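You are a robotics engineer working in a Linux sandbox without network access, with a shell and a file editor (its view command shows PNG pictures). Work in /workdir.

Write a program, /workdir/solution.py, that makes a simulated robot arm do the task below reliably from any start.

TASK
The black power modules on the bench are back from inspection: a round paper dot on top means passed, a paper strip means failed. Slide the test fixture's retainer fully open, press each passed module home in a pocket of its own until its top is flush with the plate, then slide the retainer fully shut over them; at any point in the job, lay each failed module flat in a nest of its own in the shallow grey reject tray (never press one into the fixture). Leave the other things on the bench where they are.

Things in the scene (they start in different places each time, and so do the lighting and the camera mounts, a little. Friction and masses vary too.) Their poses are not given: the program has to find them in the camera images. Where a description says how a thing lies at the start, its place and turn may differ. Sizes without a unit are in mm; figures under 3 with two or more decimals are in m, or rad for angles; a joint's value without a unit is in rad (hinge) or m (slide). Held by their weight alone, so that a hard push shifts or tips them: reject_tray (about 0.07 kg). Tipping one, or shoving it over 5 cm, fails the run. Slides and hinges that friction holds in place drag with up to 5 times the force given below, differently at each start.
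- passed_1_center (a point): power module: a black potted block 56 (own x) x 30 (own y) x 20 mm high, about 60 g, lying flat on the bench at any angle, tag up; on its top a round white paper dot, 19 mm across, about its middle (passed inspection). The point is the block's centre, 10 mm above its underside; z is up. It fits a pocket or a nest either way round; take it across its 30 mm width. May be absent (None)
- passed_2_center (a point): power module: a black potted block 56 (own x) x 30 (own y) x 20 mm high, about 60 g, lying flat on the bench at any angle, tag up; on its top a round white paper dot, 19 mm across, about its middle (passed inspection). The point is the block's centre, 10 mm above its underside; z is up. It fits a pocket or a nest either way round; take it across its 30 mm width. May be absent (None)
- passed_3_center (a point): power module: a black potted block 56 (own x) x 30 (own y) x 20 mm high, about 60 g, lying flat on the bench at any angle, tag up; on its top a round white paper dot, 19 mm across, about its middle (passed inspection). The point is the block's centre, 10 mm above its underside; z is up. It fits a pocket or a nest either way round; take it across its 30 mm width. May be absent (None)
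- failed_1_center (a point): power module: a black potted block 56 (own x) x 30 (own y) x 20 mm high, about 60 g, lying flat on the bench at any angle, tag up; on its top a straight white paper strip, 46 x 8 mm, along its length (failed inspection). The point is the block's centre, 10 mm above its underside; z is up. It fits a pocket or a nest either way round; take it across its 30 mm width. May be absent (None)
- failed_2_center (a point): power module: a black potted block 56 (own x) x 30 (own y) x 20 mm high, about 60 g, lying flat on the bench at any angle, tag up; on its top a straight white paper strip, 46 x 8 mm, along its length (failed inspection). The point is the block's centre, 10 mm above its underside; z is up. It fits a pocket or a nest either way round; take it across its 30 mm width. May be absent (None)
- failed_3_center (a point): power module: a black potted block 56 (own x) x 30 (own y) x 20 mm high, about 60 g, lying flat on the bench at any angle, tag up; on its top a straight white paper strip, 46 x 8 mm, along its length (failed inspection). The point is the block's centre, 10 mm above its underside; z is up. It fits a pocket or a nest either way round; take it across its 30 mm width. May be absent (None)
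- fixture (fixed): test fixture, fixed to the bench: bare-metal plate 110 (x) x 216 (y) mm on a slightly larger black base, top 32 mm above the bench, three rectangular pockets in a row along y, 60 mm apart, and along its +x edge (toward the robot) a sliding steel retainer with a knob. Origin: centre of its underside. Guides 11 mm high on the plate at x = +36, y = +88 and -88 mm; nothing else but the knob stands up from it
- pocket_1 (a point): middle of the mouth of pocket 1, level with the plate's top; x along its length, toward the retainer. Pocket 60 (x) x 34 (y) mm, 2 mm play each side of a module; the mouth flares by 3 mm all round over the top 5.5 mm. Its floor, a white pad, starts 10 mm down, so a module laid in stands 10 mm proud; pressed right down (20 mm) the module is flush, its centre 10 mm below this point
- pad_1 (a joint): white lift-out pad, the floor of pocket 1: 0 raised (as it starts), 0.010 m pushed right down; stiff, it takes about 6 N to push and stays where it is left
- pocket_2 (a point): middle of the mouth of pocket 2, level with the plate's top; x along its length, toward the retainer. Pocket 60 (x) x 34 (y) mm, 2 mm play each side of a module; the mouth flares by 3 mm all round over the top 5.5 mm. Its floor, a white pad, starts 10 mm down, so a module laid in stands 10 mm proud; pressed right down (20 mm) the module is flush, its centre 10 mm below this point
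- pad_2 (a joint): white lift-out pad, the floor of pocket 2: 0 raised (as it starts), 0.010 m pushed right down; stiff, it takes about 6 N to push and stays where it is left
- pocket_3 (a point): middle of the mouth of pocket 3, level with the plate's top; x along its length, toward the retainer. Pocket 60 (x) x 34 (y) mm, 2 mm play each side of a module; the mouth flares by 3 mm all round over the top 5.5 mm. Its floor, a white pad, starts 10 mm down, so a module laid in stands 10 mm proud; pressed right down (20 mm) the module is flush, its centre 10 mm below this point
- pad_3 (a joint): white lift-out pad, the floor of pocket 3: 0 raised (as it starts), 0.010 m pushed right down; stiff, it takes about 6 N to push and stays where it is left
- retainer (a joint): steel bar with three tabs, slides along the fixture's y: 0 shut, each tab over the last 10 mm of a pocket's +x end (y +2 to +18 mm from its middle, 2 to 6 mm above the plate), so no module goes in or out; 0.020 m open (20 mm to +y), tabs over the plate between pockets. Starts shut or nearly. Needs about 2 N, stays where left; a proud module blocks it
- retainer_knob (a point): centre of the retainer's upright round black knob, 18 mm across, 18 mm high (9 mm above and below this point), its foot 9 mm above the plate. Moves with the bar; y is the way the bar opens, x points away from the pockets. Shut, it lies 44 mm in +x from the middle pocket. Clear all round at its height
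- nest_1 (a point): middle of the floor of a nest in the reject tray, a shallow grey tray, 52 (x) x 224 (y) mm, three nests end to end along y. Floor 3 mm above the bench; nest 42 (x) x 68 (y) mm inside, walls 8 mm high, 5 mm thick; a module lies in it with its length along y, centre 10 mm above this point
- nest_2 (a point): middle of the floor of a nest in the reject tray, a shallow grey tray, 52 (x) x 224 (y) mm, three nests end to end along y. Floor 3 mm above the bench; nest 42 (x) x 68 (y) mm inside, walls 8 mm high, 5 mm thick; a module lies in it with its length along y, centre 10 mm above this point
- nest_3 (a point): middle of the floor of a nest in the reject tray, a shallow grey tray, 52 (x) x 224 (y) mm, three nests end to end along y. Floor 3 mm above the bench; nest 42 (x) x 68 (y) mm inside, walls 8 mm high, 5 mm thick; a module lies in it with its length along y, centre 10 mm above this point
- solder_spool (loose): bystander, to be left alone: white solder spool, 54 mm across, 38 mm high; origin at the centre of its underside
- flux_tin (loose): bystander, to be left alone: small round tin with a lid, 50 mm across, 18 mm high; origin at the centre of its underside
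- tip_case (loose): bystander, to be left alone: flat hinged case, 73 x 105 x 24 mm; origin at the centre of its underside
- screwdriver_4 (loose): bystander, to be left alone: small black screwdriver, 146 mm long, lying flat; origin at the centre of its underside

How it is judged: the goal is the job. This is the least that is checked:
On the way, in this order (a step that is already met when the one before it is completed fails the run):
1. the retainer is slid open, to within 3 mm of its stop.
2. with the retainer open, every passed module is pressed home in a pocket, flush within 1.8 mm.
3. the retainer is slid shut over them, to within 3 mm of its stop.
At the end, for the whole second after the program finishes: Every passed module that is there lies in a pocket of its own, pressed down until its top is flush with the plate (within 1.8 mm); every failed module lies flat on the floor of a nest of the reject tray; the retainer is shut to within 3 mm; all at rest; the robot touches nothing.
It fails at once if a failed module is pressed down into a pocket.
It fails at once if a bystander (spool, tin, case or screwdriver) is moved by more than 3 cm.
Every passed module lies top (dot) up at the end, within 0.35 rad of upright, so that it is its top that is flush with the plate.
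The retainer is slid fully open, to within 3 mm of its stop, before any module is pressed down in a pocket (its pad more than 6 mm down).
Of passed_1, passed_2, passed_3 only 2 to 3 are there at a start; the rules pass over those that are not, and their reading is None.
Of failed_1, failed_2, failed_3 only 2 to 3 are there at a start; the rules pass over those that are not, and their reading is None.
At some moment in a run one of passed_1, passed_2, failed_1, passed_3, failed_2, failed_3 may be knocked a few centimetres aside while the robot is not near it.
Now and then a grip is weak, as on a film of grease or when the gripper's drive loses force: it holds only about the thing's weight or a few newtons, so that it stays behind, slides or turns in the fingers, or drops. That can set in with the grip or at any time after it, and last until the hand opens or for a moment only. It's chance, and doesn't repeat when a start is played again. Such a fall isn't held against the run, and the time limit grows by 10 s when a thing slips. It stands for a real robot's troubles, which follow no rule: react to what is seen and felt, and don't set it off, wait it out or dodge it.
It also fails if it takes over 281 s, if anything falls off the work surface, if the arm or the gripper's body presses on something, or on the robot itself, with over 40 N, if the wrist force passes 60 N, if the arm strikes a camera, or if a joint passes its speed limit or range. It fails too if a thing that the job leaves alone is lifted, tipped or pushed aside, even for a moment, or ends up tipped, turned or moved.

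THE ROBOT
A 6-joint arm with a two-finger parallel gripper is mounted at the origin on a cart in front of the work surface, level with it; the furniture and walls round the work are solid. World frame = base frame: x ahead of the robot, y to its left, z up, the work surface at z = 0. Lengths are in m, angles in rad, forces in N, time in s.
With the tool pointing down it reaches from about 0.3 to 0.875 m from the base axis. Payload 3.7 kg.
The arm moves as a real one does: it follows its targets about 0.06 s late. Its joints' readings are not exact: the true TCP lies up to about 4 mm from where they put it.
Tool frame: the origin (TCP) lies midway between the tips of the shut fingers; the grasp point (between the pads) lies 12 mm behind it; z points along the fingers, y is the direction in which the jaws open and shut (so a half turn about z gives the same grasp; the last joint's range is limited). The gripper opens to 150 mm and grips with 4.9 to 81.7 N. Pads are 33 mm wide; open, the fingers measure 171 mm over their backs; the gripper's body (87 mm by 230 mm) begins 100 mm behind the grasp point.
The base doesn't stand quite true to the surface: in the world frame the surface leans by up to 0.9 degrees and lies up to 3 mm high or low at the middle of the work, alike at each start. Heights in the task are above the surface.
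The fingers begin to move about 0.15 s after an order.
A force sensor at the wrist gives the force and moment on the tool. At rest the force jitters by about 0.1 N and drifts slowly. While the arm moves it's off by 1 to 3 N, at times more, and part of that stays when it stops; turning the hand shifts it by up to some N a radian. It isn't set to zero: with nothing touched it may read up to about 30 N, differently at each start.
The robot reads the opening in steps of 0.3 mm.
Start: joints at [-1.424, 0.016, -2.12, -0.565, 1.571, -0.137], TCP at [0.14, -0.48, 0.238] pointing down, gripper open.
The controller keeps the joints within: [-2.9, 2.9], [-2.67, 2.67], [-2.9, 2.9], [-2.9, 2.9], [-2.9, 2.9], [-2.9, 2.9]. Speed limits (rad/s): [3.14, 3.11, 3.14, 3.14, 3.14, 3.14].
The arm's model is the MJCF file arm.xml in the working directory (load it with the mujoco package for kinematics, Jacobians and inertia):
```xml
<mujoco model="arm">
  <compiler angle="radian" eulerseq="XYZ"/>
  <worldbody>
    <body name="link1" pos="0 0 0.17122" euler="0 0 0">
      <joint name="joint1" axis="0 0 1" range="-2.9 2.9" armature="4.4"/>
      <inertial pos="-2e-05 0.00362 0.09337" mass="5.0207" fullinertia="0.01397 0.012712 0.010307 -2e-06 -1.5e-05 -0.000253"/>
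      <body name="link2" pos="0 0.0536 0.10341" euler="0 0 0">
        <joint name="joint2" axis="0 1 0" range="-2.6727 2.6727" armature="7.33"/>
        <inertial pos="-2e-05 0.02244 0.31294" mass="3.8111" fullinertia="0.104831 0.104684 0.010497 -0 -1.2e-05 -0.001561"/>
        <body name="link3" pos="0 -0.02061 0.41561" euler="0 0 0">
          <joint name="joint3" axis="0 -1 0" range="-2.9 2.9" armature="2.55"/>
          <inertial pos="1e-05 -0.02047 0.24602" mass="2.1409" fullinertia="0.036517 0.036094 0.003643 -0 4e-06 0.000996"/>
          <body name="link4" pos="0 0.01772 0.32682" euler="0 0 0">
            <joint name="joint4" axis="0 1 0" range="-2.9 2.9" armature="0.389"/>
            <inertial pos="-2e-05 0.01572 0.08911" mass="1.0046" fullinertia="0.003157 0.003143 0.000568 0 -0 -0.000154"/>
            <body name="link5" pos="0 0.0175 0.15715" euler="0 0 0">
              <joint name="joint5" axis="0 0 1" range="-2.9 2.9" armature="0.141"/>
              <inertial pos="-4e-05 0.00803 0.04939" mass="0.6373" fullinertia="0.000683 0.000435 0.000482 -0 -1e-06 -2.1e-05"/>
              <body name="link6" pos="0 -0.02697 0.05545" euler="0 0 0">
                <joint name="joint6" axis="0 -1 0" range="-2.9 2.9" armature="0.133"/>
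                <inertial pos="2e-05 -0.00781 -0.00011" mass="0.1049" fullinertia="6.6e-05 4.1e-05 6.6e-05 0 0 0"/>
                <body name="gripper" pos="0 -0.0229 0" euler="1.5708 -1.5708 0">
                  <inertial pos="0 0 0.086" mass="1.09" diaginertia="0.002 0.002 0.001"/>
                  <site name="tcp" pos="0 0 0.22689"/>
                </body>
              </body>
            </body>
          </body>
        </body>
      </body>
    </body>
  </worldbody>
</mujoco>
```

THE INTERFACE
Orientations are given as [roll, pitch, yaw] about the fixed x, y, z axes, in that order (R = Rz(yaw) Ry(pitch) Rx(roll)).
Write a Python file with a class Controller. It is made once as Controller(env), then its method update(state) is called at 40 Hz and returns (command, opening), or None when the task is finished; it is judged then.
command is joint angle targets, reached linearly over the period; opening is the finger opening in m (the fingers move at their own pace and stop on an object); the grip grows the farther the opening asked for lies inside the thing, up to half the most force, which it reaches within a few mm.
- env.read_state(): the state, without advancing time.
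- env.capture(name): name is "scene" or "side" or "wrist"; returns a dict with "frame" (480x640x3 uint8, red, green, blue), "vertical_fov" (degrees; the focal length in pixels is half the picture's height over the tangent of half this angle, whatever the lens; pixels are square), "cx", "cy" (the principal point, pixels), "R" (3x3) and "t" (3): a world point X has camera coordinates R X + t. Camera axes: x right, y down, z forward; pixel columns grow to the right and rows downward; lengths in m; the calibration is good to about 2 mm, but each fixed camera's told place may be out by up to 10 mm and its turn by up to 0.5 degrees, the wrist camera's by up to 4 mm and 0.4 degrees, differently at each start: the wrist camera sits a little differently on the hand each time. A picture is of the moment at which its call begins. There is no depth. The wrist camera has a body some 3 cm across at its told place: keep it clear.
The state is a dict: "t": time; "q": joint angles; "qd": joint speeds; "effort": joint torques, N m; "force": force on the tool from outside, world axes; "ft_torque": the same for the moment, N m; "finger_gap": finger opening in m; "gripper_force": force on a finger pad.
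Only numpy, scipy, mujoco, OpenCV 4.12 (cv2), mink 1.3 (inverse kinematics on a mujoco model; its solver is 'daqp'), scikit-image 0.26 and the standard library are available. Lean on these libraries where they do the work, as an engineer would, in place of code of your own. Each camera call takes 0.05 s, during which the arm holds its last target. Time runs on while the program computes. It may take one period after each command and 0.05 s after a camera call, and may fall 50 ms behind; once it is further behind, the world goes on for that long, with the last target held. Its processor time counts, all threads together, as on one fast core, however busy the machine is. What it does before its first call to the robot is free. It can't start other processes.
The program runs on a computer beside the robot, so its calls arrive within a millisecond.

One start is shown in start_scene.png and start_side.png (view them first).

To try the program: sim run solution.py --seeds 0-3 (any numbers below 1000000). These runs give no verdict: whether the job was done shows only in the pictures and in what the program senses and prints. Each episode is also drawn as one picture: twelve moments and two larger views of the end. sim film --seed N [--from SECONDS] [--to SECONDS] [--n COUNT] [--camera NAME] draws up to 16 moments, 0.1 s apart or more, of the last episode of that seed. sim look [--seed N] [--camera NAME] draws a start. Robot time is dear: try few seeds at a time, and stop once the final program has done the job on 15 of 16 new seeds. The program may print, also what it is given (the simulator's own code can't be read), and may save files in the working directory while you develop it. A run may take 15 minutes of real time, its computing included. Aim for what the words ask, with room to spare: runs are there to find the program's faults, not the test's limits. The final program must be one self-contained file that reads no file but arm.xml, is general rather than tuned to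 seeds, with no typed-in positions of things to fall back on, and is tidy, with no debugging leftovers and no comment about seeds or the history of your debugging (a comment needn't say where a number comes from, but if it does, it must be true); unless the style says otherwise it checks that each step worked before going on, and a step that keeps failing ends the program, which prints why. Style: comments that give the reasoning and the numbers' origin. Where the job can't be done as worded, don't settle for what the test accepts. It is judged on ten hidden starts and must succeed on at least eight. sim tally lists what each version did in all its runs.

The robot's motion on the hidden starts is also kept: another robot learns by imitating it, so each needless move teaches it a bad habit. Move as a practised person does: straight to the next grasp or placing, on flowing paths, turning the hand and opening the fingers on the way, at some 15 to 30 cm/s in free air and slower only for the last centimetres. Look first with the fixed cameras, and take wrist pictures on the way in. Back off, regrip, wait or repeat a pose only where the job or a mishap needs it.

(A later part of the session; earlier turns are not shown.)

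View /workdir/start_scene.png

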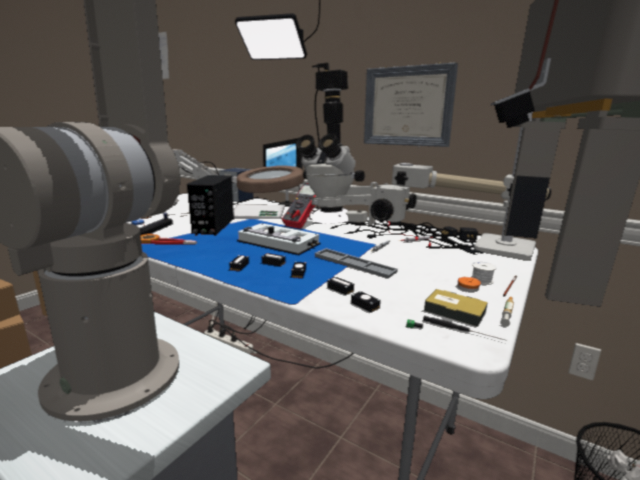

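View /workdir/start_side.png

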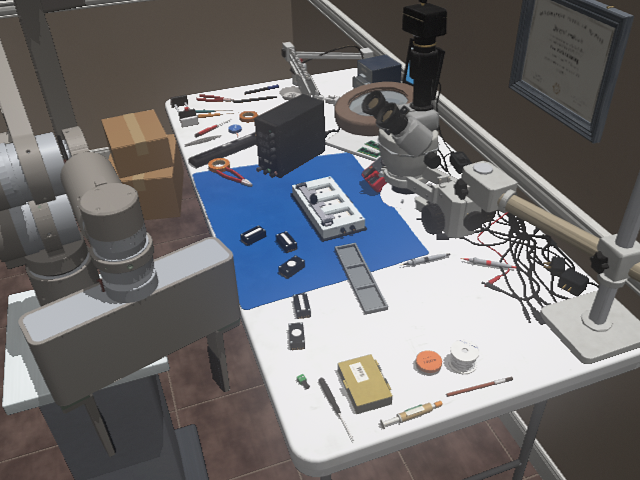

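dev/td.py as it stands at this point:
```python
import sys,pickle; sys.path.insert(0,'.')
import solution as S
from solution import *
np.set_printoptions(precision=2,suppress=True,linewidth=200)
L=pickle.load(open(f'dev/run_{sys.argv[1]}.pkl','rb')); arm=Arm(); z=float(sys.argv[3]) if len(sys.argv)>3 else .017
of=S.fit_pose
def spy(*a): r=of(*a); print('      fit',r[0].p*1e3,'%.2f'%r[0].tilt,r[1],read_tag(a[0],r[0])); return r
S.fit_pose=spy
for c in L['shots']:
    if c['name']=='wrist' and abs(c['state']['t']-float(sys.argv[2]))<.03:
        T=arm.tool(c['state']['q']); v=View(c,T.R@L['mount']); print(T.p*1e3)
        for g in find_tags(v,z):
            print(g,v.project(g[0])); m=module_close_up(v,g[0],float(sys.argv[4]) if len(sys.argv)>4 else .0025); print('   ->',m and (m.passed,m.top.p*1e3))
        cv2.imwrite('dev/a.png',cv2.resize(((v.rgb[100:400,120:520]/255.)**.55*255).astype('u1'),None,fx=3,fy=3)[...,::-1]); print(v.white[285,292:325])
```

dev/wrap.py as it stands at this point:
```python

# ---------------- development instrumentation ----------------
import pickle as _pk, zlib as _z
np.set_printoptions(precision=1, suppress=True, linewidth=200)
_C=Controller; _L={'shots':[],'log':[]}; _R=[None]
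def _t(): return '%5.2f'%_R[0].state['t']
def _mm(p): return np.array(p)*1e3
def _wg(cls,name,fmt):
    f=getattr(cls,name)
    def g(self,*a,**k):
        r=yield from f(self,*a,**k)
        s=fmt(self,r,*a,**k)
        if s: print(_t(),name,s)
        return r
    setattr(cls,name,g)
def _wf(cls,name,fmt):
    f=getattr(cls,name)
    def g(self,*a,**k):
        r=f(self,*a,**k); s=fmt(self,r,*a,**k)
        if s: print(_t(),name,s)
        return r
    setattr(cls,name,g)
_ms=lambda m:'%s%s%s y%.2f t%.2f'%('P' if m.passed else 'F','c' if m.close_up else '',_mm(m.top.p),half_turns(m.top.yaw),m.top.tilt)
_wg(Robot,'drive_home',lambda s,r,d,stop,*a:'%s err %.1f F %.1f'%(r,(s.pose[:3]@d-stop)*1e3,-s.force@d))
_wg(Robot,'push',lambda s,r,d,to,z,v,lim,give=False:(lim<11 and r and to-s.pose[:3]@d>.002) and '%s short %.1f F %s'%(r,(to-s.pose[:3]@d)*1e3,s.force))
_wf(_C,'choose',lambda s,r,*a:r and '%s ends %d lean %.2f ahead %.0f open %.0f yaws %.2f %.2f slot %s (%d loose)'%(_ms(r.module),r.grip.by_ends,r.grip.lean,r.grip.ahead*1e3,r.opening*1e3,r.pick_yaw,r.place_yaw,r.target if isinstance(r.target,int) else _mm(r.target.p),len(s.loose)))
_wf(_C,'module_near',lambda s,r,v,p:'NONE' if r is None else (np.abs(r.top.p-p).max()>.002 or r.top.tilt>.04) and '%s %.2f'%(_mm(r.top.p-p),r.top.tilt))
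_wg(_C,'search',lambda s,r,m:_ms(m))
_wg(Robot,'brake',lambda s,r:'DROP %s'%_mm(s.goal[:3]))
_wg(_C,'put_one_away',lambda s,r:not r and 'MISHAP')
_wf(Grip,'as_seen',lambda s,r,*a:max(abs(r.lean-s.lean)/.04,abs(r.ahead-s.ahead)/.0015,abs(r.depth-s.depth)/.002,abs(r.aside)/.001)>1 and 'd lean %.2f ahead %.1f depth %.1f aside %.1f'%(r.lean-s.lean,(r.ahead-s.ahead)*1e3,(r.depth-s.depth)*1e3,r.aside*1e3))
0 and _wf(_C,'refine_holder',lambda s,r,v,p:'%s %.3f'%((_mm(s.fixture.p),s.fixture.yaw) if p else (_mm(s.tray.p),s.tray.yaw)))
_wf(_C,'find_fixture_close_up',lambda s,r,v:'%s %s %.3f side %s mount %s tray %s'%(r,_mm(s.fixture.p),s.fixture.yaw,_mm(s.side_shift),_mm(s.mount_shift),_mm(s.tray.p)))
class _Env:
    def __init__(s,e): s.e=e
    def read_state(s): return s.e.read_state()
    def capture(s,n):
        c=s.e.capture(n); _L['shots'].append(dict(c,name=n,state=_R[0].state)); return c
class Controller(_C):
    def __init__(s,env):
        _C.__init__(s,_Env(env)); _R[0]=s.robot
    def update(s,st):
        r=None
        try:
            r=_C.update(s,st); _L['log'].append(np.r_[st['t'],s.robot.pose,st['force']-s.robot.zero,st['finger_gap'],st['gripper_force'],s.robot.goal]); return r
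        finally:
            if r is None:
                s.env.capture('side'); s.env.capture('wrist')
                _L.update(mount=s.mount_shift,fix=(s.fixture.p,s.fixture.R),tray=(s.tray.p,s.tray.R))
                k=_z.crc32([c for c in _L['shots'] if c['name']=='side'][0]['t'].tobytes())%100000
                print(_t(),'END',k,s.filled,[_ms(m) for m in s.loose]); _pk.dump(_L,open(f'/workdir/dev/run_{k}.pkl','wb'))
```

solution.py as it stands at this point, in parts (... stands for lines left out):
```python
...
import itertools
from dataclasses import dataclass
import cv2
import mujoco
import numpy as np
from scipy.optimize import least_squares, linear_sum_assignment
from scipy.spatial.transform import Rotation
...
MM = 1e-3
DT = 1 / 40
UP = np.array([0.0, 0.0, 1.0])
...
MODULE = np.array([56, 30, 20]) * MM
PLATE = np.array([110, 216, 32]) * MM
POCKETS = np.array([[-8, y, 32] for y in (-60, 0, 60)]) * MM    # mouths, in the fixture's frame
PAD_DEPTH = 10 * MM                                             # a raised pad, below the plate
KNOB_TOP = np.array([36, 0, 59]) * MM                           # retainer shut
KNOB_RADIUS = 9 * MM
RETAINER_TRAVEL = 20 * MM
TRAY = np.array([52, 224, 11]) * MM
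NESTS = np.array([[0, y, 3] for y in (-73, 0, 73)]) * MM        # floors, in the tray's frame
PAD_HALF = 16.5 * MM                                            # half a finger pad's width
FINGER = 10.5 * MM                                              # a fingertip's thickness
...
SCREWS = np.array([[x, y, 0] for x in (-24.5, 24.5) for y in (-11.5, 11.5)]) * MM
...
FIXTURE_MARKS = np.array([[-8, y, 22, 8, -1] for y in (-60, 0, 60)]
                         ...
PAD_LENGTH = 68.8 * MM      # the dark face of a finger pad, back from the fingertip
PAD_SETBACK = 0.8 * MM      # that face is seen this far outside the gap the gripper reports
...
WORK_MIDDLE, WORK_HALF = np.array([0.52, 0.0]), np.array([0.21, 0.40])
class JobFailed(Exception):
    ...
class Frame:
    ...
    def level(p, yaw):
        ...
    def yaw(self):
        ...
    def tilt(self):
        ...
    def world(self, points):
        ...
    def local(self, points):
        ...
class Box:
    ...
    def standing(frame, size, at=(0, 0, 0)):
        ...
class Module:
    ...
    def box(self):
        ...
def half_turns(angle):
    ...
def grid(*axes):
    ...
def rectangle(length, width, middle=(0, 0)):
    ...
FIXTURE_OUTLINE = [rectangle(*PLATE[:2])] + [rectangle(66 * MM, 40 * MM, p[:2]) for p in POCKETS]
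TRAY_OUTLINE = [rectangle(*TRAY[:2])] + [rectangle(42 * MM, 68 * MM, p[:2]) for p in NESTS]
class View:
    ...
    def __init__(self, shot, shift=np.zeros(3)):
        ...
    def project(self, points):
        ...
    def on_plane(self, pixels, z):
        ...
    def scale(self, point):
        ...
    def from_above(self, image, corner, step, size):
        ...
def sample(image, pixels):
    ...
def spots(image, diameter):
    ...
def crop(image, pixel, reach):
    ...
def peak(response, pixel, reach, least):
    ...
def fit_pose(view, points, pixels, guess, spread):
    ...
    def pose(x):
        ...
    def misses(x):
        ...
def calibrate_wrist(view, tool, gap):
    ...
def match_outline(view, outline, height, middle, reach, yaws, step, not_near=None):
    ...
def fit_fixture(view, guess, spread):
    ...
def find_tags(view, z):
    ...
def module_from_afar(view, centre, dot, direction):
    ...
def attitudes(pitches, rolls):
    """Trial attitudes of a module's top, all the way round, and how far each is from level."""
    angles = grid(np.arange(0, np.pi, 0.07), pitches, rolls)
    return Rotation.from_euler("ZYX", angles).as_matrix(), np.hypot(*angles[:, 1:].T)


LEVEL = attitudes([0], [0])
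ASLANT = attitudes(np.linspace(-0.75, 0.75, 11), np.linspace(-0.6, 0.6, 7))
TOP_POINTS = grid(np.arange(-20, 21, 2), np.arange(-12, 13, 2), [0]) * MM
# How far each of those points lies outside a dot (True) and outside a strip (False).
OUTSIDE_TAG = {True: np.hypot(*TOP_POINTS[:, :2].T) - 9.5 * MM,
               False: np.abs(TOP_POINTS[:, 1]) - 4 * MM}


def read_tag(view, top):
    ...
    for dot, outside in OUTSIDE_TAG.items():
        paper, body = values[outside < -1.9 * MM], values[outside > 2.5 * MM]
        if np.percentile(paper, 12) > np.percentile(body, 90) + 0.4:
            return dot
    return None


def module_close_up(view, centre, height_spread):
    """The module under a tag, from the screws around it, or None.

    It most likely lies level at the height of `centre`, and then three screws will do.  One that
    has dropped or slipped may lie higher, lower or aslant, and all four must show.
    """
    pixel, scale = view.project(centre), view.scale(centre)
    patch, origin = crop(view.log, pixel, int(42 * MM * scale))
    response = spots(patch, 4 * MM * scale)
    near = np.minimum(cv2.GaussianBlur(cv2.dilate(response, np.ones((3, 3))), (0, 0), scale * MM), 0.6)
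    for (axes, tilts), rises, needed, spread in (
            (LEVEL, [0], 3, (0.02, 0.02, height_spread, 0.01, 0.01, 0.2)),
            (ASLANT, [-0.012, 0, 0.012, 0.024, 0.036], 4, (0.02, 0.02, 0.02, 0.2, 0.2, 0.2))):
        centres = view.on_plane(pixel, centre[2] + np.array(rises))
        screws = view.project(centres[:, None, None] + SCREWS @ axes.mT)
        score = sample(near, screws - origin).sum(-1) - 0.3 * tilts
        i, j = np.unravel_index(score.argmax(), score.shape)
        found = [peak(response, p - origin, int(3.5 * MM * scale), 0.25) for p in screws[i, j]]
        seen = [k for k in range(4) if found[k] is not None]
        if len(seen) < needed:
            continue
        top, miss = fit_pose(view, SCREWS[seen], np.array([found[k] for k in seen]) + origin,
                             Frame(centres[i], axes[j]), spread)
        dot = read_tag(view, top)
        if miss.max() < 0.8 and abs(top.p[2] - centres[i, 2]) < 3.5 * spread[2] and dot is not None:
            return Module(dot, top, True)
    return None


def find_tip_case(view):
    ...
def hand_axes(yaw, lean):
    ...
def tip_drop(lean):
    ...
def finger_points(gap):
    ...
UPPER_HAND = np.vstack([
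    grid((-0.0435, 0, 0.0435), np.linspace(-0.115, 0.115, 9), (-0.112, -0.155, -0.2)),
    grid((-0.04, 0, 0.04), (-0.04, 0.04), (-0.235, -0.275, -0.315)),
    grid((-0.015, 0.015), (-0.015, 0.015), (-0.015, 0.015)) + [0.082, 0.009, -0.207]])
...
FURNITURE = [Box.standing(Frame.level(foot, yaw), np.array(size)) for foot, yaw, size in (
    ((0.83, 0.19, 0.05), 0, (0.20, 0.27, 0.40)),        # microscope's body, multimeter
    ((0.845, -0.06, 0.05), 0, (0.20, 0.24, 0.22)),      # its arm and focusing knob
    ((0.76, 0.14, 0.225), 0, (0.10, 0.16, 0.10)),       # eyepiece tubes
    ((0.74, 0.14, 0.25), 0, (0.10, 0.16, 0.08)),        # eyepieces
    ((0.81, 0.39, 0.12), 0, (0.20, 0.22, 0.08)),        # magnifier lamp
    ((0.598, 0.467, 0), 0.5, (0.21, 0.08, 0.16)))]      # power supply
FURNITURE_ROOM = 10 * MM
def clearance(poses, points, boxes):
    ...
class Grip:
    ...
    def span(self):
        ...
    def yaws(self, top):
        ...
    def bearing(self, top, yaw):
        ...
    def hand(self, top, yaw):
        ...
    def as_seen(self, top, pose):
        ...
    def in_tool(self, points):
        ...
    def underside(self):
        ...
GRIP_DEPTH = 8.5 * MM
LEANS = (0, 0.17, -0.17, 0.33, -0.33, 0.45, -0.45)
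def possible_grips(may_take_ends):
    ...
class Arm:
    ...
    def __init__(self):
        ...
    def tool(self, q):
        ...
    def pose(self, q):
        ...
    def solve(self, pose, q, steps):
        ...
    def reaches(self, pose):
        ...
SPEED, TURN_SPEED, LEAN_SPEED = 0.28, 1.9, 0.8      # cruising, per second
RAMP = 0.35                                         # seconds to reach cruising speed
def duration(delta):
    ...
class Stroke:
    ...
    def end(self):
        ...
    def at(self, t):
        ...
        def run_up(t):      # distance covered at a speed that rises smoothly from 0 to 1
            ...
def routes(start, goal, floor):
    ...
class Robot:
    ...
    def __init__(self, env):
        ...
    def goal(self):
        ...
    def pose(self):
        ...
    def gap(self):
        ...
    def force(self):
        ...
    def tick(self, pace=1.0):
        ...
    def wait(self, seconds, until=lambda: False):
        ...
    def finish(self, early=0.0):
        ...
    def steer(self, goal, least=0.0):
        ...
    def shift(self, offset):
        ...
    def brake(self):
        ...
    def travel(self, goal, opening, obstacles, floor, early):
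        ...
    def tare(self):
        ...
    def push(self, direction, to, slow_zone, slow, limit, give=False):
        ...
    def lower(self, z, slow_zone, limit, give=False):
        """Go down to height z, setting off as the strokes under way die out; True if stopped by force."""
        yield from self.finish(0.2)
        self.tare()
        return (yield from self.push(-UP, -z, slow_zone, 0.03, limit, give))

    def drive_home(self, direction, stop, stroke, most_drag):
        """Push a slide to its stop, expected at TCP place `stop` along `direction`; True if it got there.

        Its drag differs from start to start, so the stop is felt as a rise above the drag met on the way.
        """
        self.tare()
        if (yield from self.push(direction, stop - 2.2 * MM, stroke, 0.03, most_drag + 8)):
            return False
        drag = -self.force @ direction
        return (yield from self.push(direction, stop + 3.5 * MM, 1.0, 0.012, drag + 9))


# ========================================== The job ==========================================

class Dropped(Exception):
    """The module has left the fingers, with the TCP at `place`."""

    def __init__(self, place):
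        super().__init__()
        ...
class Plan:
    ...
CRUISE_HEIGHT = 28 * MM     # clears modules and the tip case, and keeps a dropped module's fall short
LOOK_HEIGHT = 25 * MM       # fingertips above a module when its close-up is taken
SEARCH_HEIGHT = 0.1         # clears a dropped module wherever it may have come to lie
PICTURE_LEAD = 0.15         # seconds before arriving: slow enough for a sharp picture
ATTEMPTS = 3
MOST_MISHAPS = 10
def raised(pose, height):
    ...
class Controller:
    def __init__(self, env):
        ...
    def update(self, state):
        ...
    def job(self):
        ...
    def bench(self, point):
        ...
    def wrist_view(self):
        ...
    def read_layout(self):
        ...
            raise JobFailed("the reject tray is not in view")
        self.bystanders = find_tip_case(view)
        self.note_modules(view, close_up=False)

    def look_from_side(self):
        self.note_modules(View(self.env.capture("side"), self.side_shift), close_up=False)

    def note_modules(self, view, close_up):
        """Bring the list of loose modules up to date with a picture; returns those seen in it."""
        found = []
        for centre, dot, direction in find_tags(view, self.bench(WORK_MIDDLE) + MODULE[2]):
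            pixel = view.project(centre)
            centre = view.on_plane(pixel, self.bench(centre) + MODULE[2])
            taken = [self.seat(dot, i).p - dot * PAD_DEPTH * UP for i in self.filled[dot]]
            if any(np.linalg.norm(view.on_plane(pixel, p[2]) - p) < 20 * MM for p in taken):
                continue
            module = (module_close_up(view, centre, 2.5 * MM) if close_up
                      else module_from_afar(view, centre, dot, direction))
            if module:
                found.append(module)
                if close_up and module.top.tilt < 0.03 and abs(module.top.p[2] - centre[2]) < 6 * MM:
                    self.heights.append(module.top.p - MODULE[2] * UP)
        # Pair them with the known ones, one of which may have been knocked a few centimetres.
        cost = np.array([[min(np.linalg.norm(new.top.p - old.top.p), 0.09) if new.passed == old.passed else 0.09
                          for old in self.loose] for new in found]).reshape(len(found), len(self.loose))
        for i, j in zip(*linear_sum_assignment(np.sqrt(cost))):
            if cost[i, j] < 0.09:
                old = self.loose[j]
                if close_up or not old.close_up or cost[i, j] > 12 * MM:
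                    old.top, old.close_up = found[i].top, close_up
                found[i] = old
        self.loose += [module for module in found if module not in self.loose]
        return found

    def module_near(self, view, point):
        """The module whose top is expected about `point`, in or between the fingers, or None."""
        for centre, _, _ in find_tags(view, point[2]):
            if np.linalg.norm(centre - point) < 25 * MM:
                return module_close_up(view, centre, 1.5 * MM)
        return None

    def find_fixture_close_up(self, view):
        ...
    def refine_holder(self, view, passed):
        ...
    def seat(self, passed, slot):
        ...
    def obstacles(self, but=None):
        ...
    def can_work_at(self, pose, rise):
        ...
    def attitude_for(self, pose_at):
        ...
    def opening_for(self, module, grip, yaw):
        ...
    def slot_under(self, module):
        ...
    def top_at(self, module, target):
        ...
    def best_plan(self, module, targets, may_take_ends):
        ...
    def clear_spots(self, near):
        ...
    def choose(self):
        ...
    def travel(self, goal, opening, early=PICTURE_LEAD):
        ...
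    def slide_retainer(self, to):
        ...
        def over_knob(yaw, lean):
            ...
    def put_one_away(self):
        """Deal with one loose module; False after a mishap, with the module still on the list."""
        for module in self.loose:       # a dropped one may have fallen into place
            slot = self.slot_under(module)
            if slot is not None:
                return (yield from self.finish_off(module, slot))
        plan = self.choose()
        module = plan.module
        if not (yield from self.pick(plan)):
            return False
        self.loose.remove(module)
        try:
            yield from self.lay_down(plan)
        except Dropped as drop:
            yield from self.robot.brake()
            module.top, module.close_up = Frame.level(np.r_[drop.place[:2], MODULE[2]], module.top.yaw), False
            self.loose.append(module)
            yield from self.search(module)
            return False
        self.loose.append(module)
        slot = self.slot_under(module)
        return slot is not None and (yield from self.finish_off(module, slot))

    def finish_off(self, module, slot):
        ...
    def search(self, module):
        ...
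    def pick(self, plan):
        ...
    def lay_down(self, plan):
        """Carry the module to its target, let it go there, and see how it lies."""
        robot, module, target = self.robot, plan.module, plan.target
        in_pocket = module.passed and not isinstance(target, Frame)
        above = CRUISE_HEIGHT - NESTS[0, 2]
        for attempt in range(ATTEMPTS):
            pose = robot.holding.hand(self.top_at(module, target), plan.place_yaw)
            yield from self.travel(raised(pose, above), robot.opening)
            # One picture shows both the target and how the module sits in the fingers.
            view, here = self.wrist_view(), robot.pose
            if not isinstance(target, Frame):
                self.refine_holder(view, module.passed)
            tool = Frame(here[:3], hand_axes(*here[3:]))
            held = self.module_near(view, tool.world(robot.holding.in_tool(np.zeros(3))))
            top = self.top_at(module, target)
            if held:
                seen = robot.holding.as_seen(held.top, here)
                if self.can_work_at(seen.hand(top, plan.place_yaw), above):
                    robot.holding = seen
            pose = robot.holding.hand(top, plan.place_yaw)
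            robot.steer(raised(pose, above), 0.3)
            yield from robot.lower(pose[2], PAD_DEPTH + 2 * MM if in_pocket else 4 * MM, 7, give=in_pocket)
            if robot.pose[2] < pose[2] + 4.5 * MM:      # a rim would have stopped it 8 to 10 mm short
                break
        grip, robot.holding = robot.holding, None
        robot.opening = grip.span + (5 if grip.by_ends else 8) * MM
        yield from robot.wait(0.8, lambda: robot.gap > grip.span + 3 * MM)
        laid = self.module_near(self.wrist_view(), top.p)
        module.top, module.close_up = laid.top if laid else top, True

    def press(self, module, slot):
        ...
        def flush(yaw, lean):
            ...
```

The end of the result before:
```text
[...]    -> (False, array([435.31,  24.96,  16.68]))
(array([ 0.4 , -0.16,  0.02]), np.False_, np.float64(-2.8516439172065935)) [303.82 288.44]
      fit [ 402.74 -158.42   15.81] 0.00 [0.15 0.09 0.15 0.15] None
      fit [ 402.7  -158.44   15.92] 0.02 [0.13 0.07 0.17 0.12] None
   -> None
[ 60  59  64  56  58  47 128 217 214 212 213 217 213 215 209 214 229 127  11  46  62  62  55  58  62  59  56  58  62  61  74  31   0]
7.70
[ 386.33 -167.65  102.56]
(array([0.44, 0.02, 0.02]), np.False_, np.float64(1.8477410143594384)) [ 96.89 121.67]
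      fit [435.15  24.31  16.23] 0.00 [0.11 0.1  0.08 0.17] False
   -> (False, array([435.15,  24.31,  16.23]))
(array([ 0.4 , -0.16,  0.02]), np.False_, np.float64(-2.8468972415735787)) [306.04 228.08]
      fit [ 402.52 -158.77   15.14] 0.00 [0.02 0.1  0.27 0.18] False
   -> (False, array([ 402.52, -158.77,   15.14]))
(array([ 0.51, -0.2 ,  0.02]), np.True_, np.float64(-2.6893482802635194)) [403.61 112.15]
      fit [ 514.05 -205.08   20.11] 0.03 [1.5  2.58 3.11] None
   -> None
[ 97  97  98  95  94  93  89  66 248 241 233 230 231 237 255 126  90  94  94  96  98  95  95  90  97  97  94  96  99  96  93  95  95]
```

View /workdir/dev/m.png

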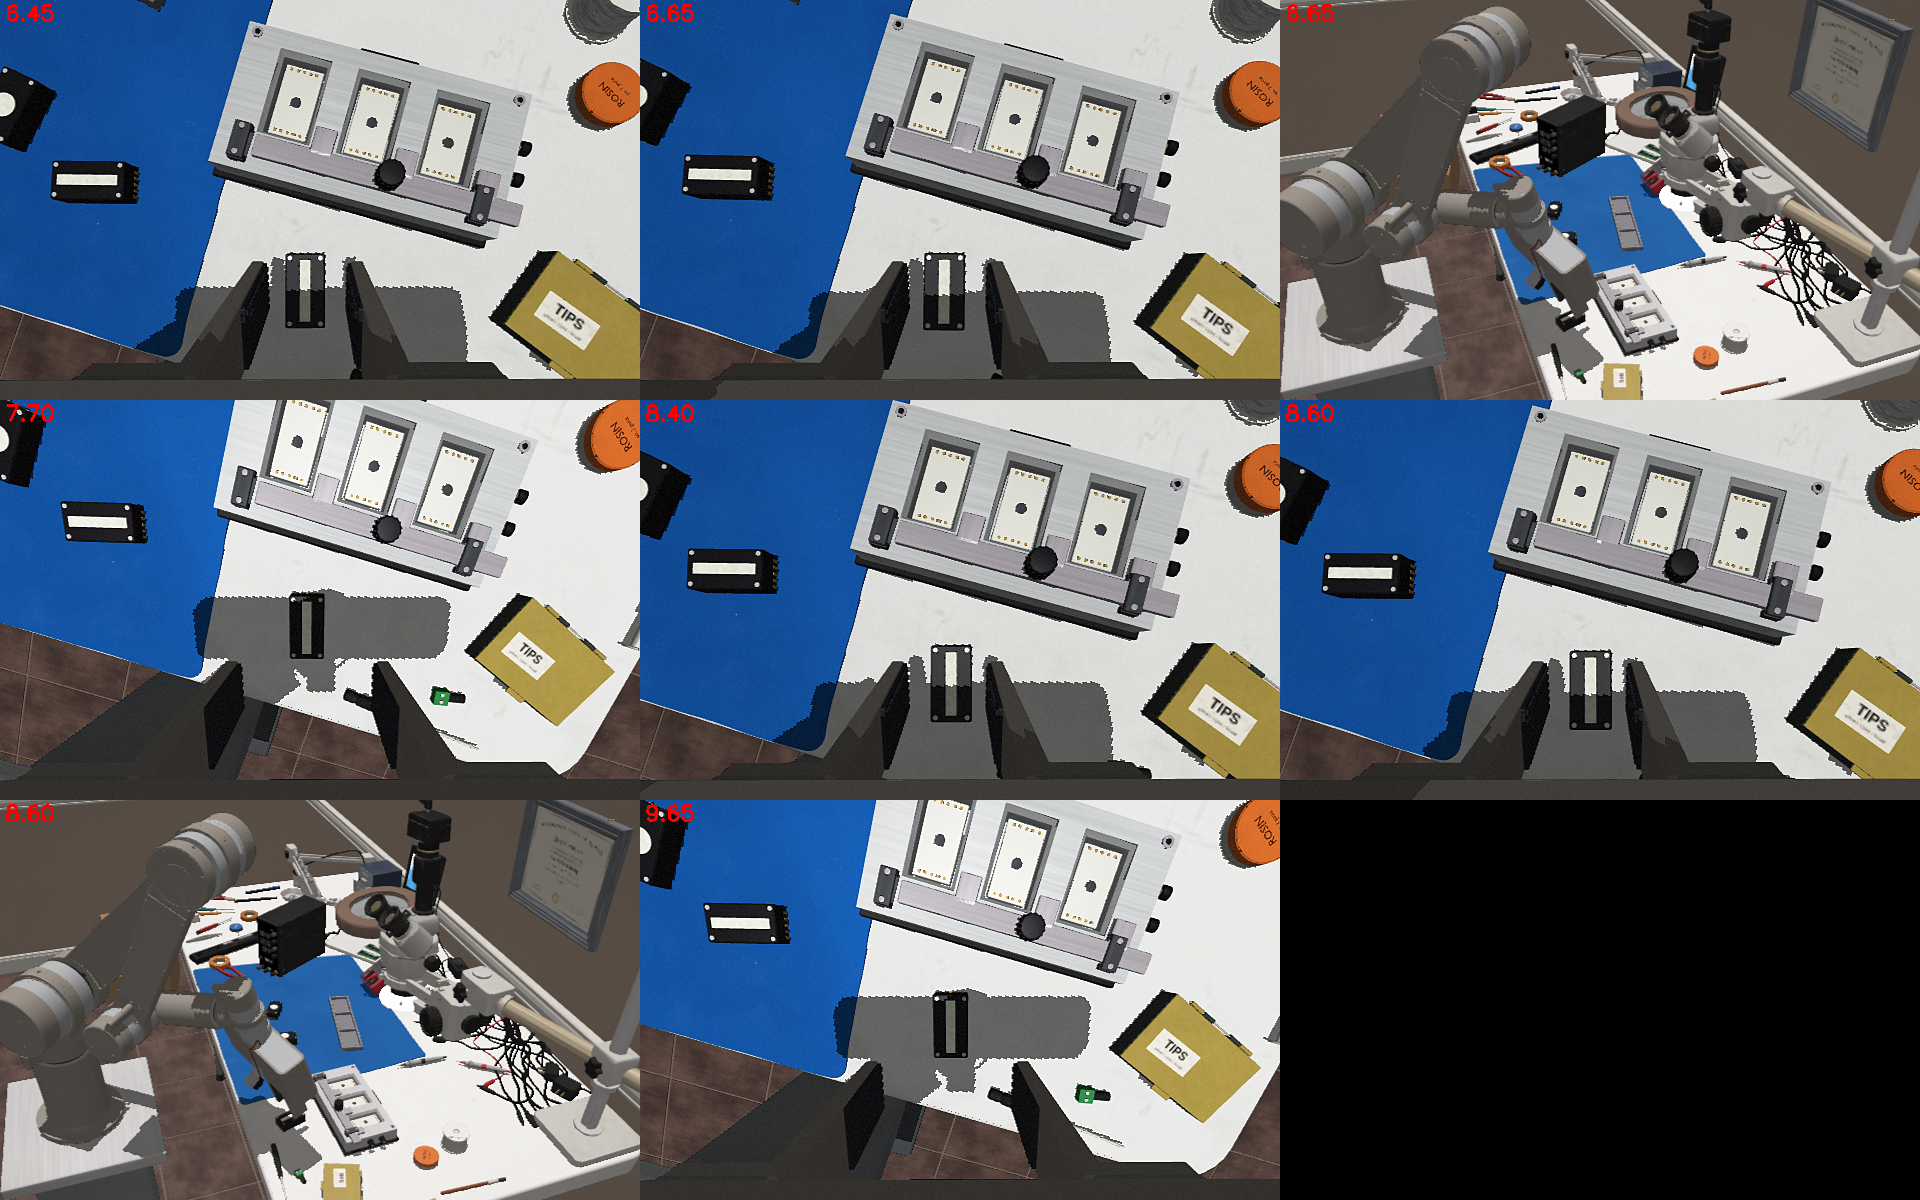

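```bash
cd /workdir; python - <<'E'
s=open('solution.py').read()
def rep(a,b):
    global s
    assert s.count(a)>=1,a
    s=s.replace(a,b)
i=s.index("TOP_POINTS = grid"); j=s.index("def module_close_up")
s=s[:i]+'''# Pairs of points on a top, one on the paper and one just off it, for a dot and for a strip.
RAYS = np.array([[np.cos(a), np.sin(a), 0] for a in np.arange(12) * np.pi / 6])
ALONG = grid((-18, -15, -12, -6, 6, 12, 15, 18), (-8, 8), [0]) * MM
TAG_PROBES = {True: np.array([6.5 * MM * RAYS, 12.5 * MM * RAYS]), False: np.array([ALONG * [1, 0, 0], ALONG])}


def read_tag(view, top):
    """True for a dot on this top, False for a strip, None if it shows neither.

    Only near neighbours are compared, since shaded paper can be as dark as the lit black body.
    """
    for dot, probes in TAG_PROBES.items():
        paper, body = sample(view.log, view.project(top.world(probes)))
        if np.mean(paper > body + 0.4) > 0.7:
            return dot
    return None


def find_tops(view, z):
    """Likely middles of modules' tops in a wrist picture, taken to lie at height z.

    A candidate is three bright spots set roughly like screws, with black between them and a
    lighter middle.  Roughly, because a module may lie higher or aslant.
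    """
    scale = view.scale(view.on_plane(np.array(view.log.shape[::-1]) / 2, z))
    response = spots(view.log, 4 * MM * scale)
    v, u = np.nonzero((response >= cv2.dilate(response, np.ones((5, 5)))) & (response > 0.3))
    strongest = np.argsort(-response[v, u])[:200]
    points = view.on_plane(np.c_[u, v][strongest], z)
    offsets = points - points[:, None]
    distances = np.linalg.norm(offsets, axis=-1)
    corner, across = np.nonzero((distances > 15 * MM) & (distances < 29 * MM))
    pair, along = np.nonzero((distances[corner] > 34 * MM) & (distances[corner] < 60 * MM))
    if not len(pair):
        return []
    a, b = offsets[corner[pair], along], offsets[corner[pair], across[pair]]
    length, width = np.linalg.norm(a, axis=1), np.linalg.norm(b, axis=1)
    skew = np.abs(np.sum(a * b, 1)) / (length * width)
    steps = np.array([[0.5, 0.5], [0.25, 0], [0.75, 0], [0.25, 1], [0.75, 1]])
    places = points[corner[pair], None] + steps @ np.stack([a, b], 1)
    contrast = sample(view.log, view.project(places))
    contrast = np.sort(contrast[:, :1] - contrast[:, 1:], 1)
    black = sample(view.bright, view.project(places[:, 1:])).max(1) < 150
    likely = np.nonzero(black & (skew < 0.5) & (contrast[:, 2] > 0.5) & (contrast[:, 0] > -0.1))[0]
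    misfit = skew + np.abs(length / (49 * MM) - 1) + np.abs(width / (23 * MM) - 1)
    middles = []
    for middle in places[likely[np.argsort(misfit[likely])], 0]:
        if all(np.linalg.norm(middle - other) > 20 * MM for other in middles):
            middles.append(middle)
    return middles[:8]


'''+s[j:]
rep('"""The module under a tag, from the screws around it, or None.','"""The module whose top is seen at `centre`, measured from its screws, or None.')
i=s.index("    def note_modules("); j=s.index("        # Pair them")
s=s[:i]+'''    def note_modules(self, view, close_up):
        """Bring the list of loose modules up to date with a picture; returns those seen in it."""
        z = self.bench(WORK_MIDDLE) + MODULE[2]
        put_away = [self.seat(passed, i).p - passed * PAD_DEPTH * UP
                    for passed, slots in self.filled.items() for i in slots]
        found = []
        for centre, *tag in [[c] for c in find_tops(view, z)] if close_up else find_tags(view, z):
            pixel = view.project(centre)
            centre = view.on_plane(pixel, self.bench(centre) + MODULE[2])
            if any(np.linalg.norm(view.on_plane(pixel, p[2]) - p) < 20 * MM for p in put_away):
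                continue
            module = module_close_up(view, centre, 2.5 * MM) if close_up else module_from_afar(view, centre, *tag)
            if module and all(np.linalg.norm(module.top.p - other.top.p) > 15 * MM for other in found):
                found.append(module)
                if close_up and module.top.tilt < 0.03 and abs(module.top.p[2] - centre[2]) < 6 * MM:
                    self.heights.append(module.top.p - MODULE[2] * UP)
'''+s[j:]
rep("for centre, _, _ in find_tags(view, point[2]):","for centre in find_tops(view, point[2]):")
i=s.index("        self.tare()\n        if (yield from self.push(direction, stop - 2.2"); j=s.index("# ========================================== The job")
s=s[:i]+'''        self.tare()
        felt = yield from self.push(direction, stop - 2.2 * MM, stroke, 0.03, most_drag + 8)
        if not felt:    # the target may pass the stop by some mm, as the arm gives under the load
            felt = yield from self.push(direction, stop + 8 * MM, np.inf, 0.012, 8 - self.force @ direction)
        return felt and abs(self.pose[:3] @ direction - stop) < 2.5 * MM


'''+s[j:]
rep("PAD_DEPTH + 2 * MM if in_pocket else 4 * MM","PAD_DEPTH + 2 * MM if in_pocket else 6 * MM")
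rep("""        slot = self.slot_under(module)
        return slot is not None and""","""        if isinstance(plan.target, Frame):
            return True
        slot = self.slot_under(module)
        return slot is not None and""")
open('solution.py','w').write(s)
E
cat > dev/td.py <<'E'
import sys,pickle,glob,time; sys.path.insert(0,'.')
import solution as S
from solution import *
np.set_printoptions(precision=1,suppress=True,linewidth=200)
arm=Arm()
for k in sys.argv[1:]:
  L=pickle.load(open(f'dev/run_{k}.pkl','rb')); o=[]; T0=[]
  for c in [c for c in L['shots'] if c['name']=='wrist'][1:21]:
    T=arm.tool(c['state']['q']); t0=time.process_time(); v=View(c,T.R@L['mount']); im=((v.rgb/255.)**.6*255).astype('u1')
    for g in find_tops(v,.016):
        m=module_close_up(v,g,.0025); cv2.circle(im,tuple(v.project(g).astype(int)),5,(255,255,0),2)
        if m:
            cv2.polylines(im,[v.project(m.top.world(np.c_[rectangle(.056,.03),np.zeros(4)])).astype('i4')],True,(0,255,0) if m.passed else (255,0,255),2)
            cv2.putText(im,'%.0f %.2f'%(m.top.p[2]*1e3,m.top.tilt),tuple(v.project(g).astype(int)+[20,0]),0,.7,(255,0,0),2)
    T0.append(time.process_time()-t0); o.append(im[:400])
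  print(np.array(T0)*1e3)
  while len(o)%4:o.append(o[0]*0)
  cv2.imwrite(f'dev/d_{k}.png',cv2.resize(np.vstack([np.hstack(o[i:i+4]) for i in range(0,len(o),4)]),None,fx=.75,fy=.75,interpolation=cv2.INTER_AREA)[...,::-1])
E
python dev/td.py 60934 20990 38608
```

View /workdir/dev/d_20990.png

View /workdir/dev/d_38608.png

```text
[270.6 118.6 142.  126.8 125.9 104.3 194.8 140.7  76.1  91.5  75.8  58.8 118.7  91.2  72.2 103.5 116.2 111.8 102.   64. ]
[100.   40.9  41.2  52.7  93.6 118.7 165.6  80.4 118.1 174.7  22.4 142.1 116.   97.2 141.3 143.4 109. ]
[ 70.3  34.2  55.5  74.8  41.3  75.9  99.   52.2  57.9  98.5 131.2 159.5 133.4  71.7  46.7  45.8  56.4 141.  169.6 143.7]
```

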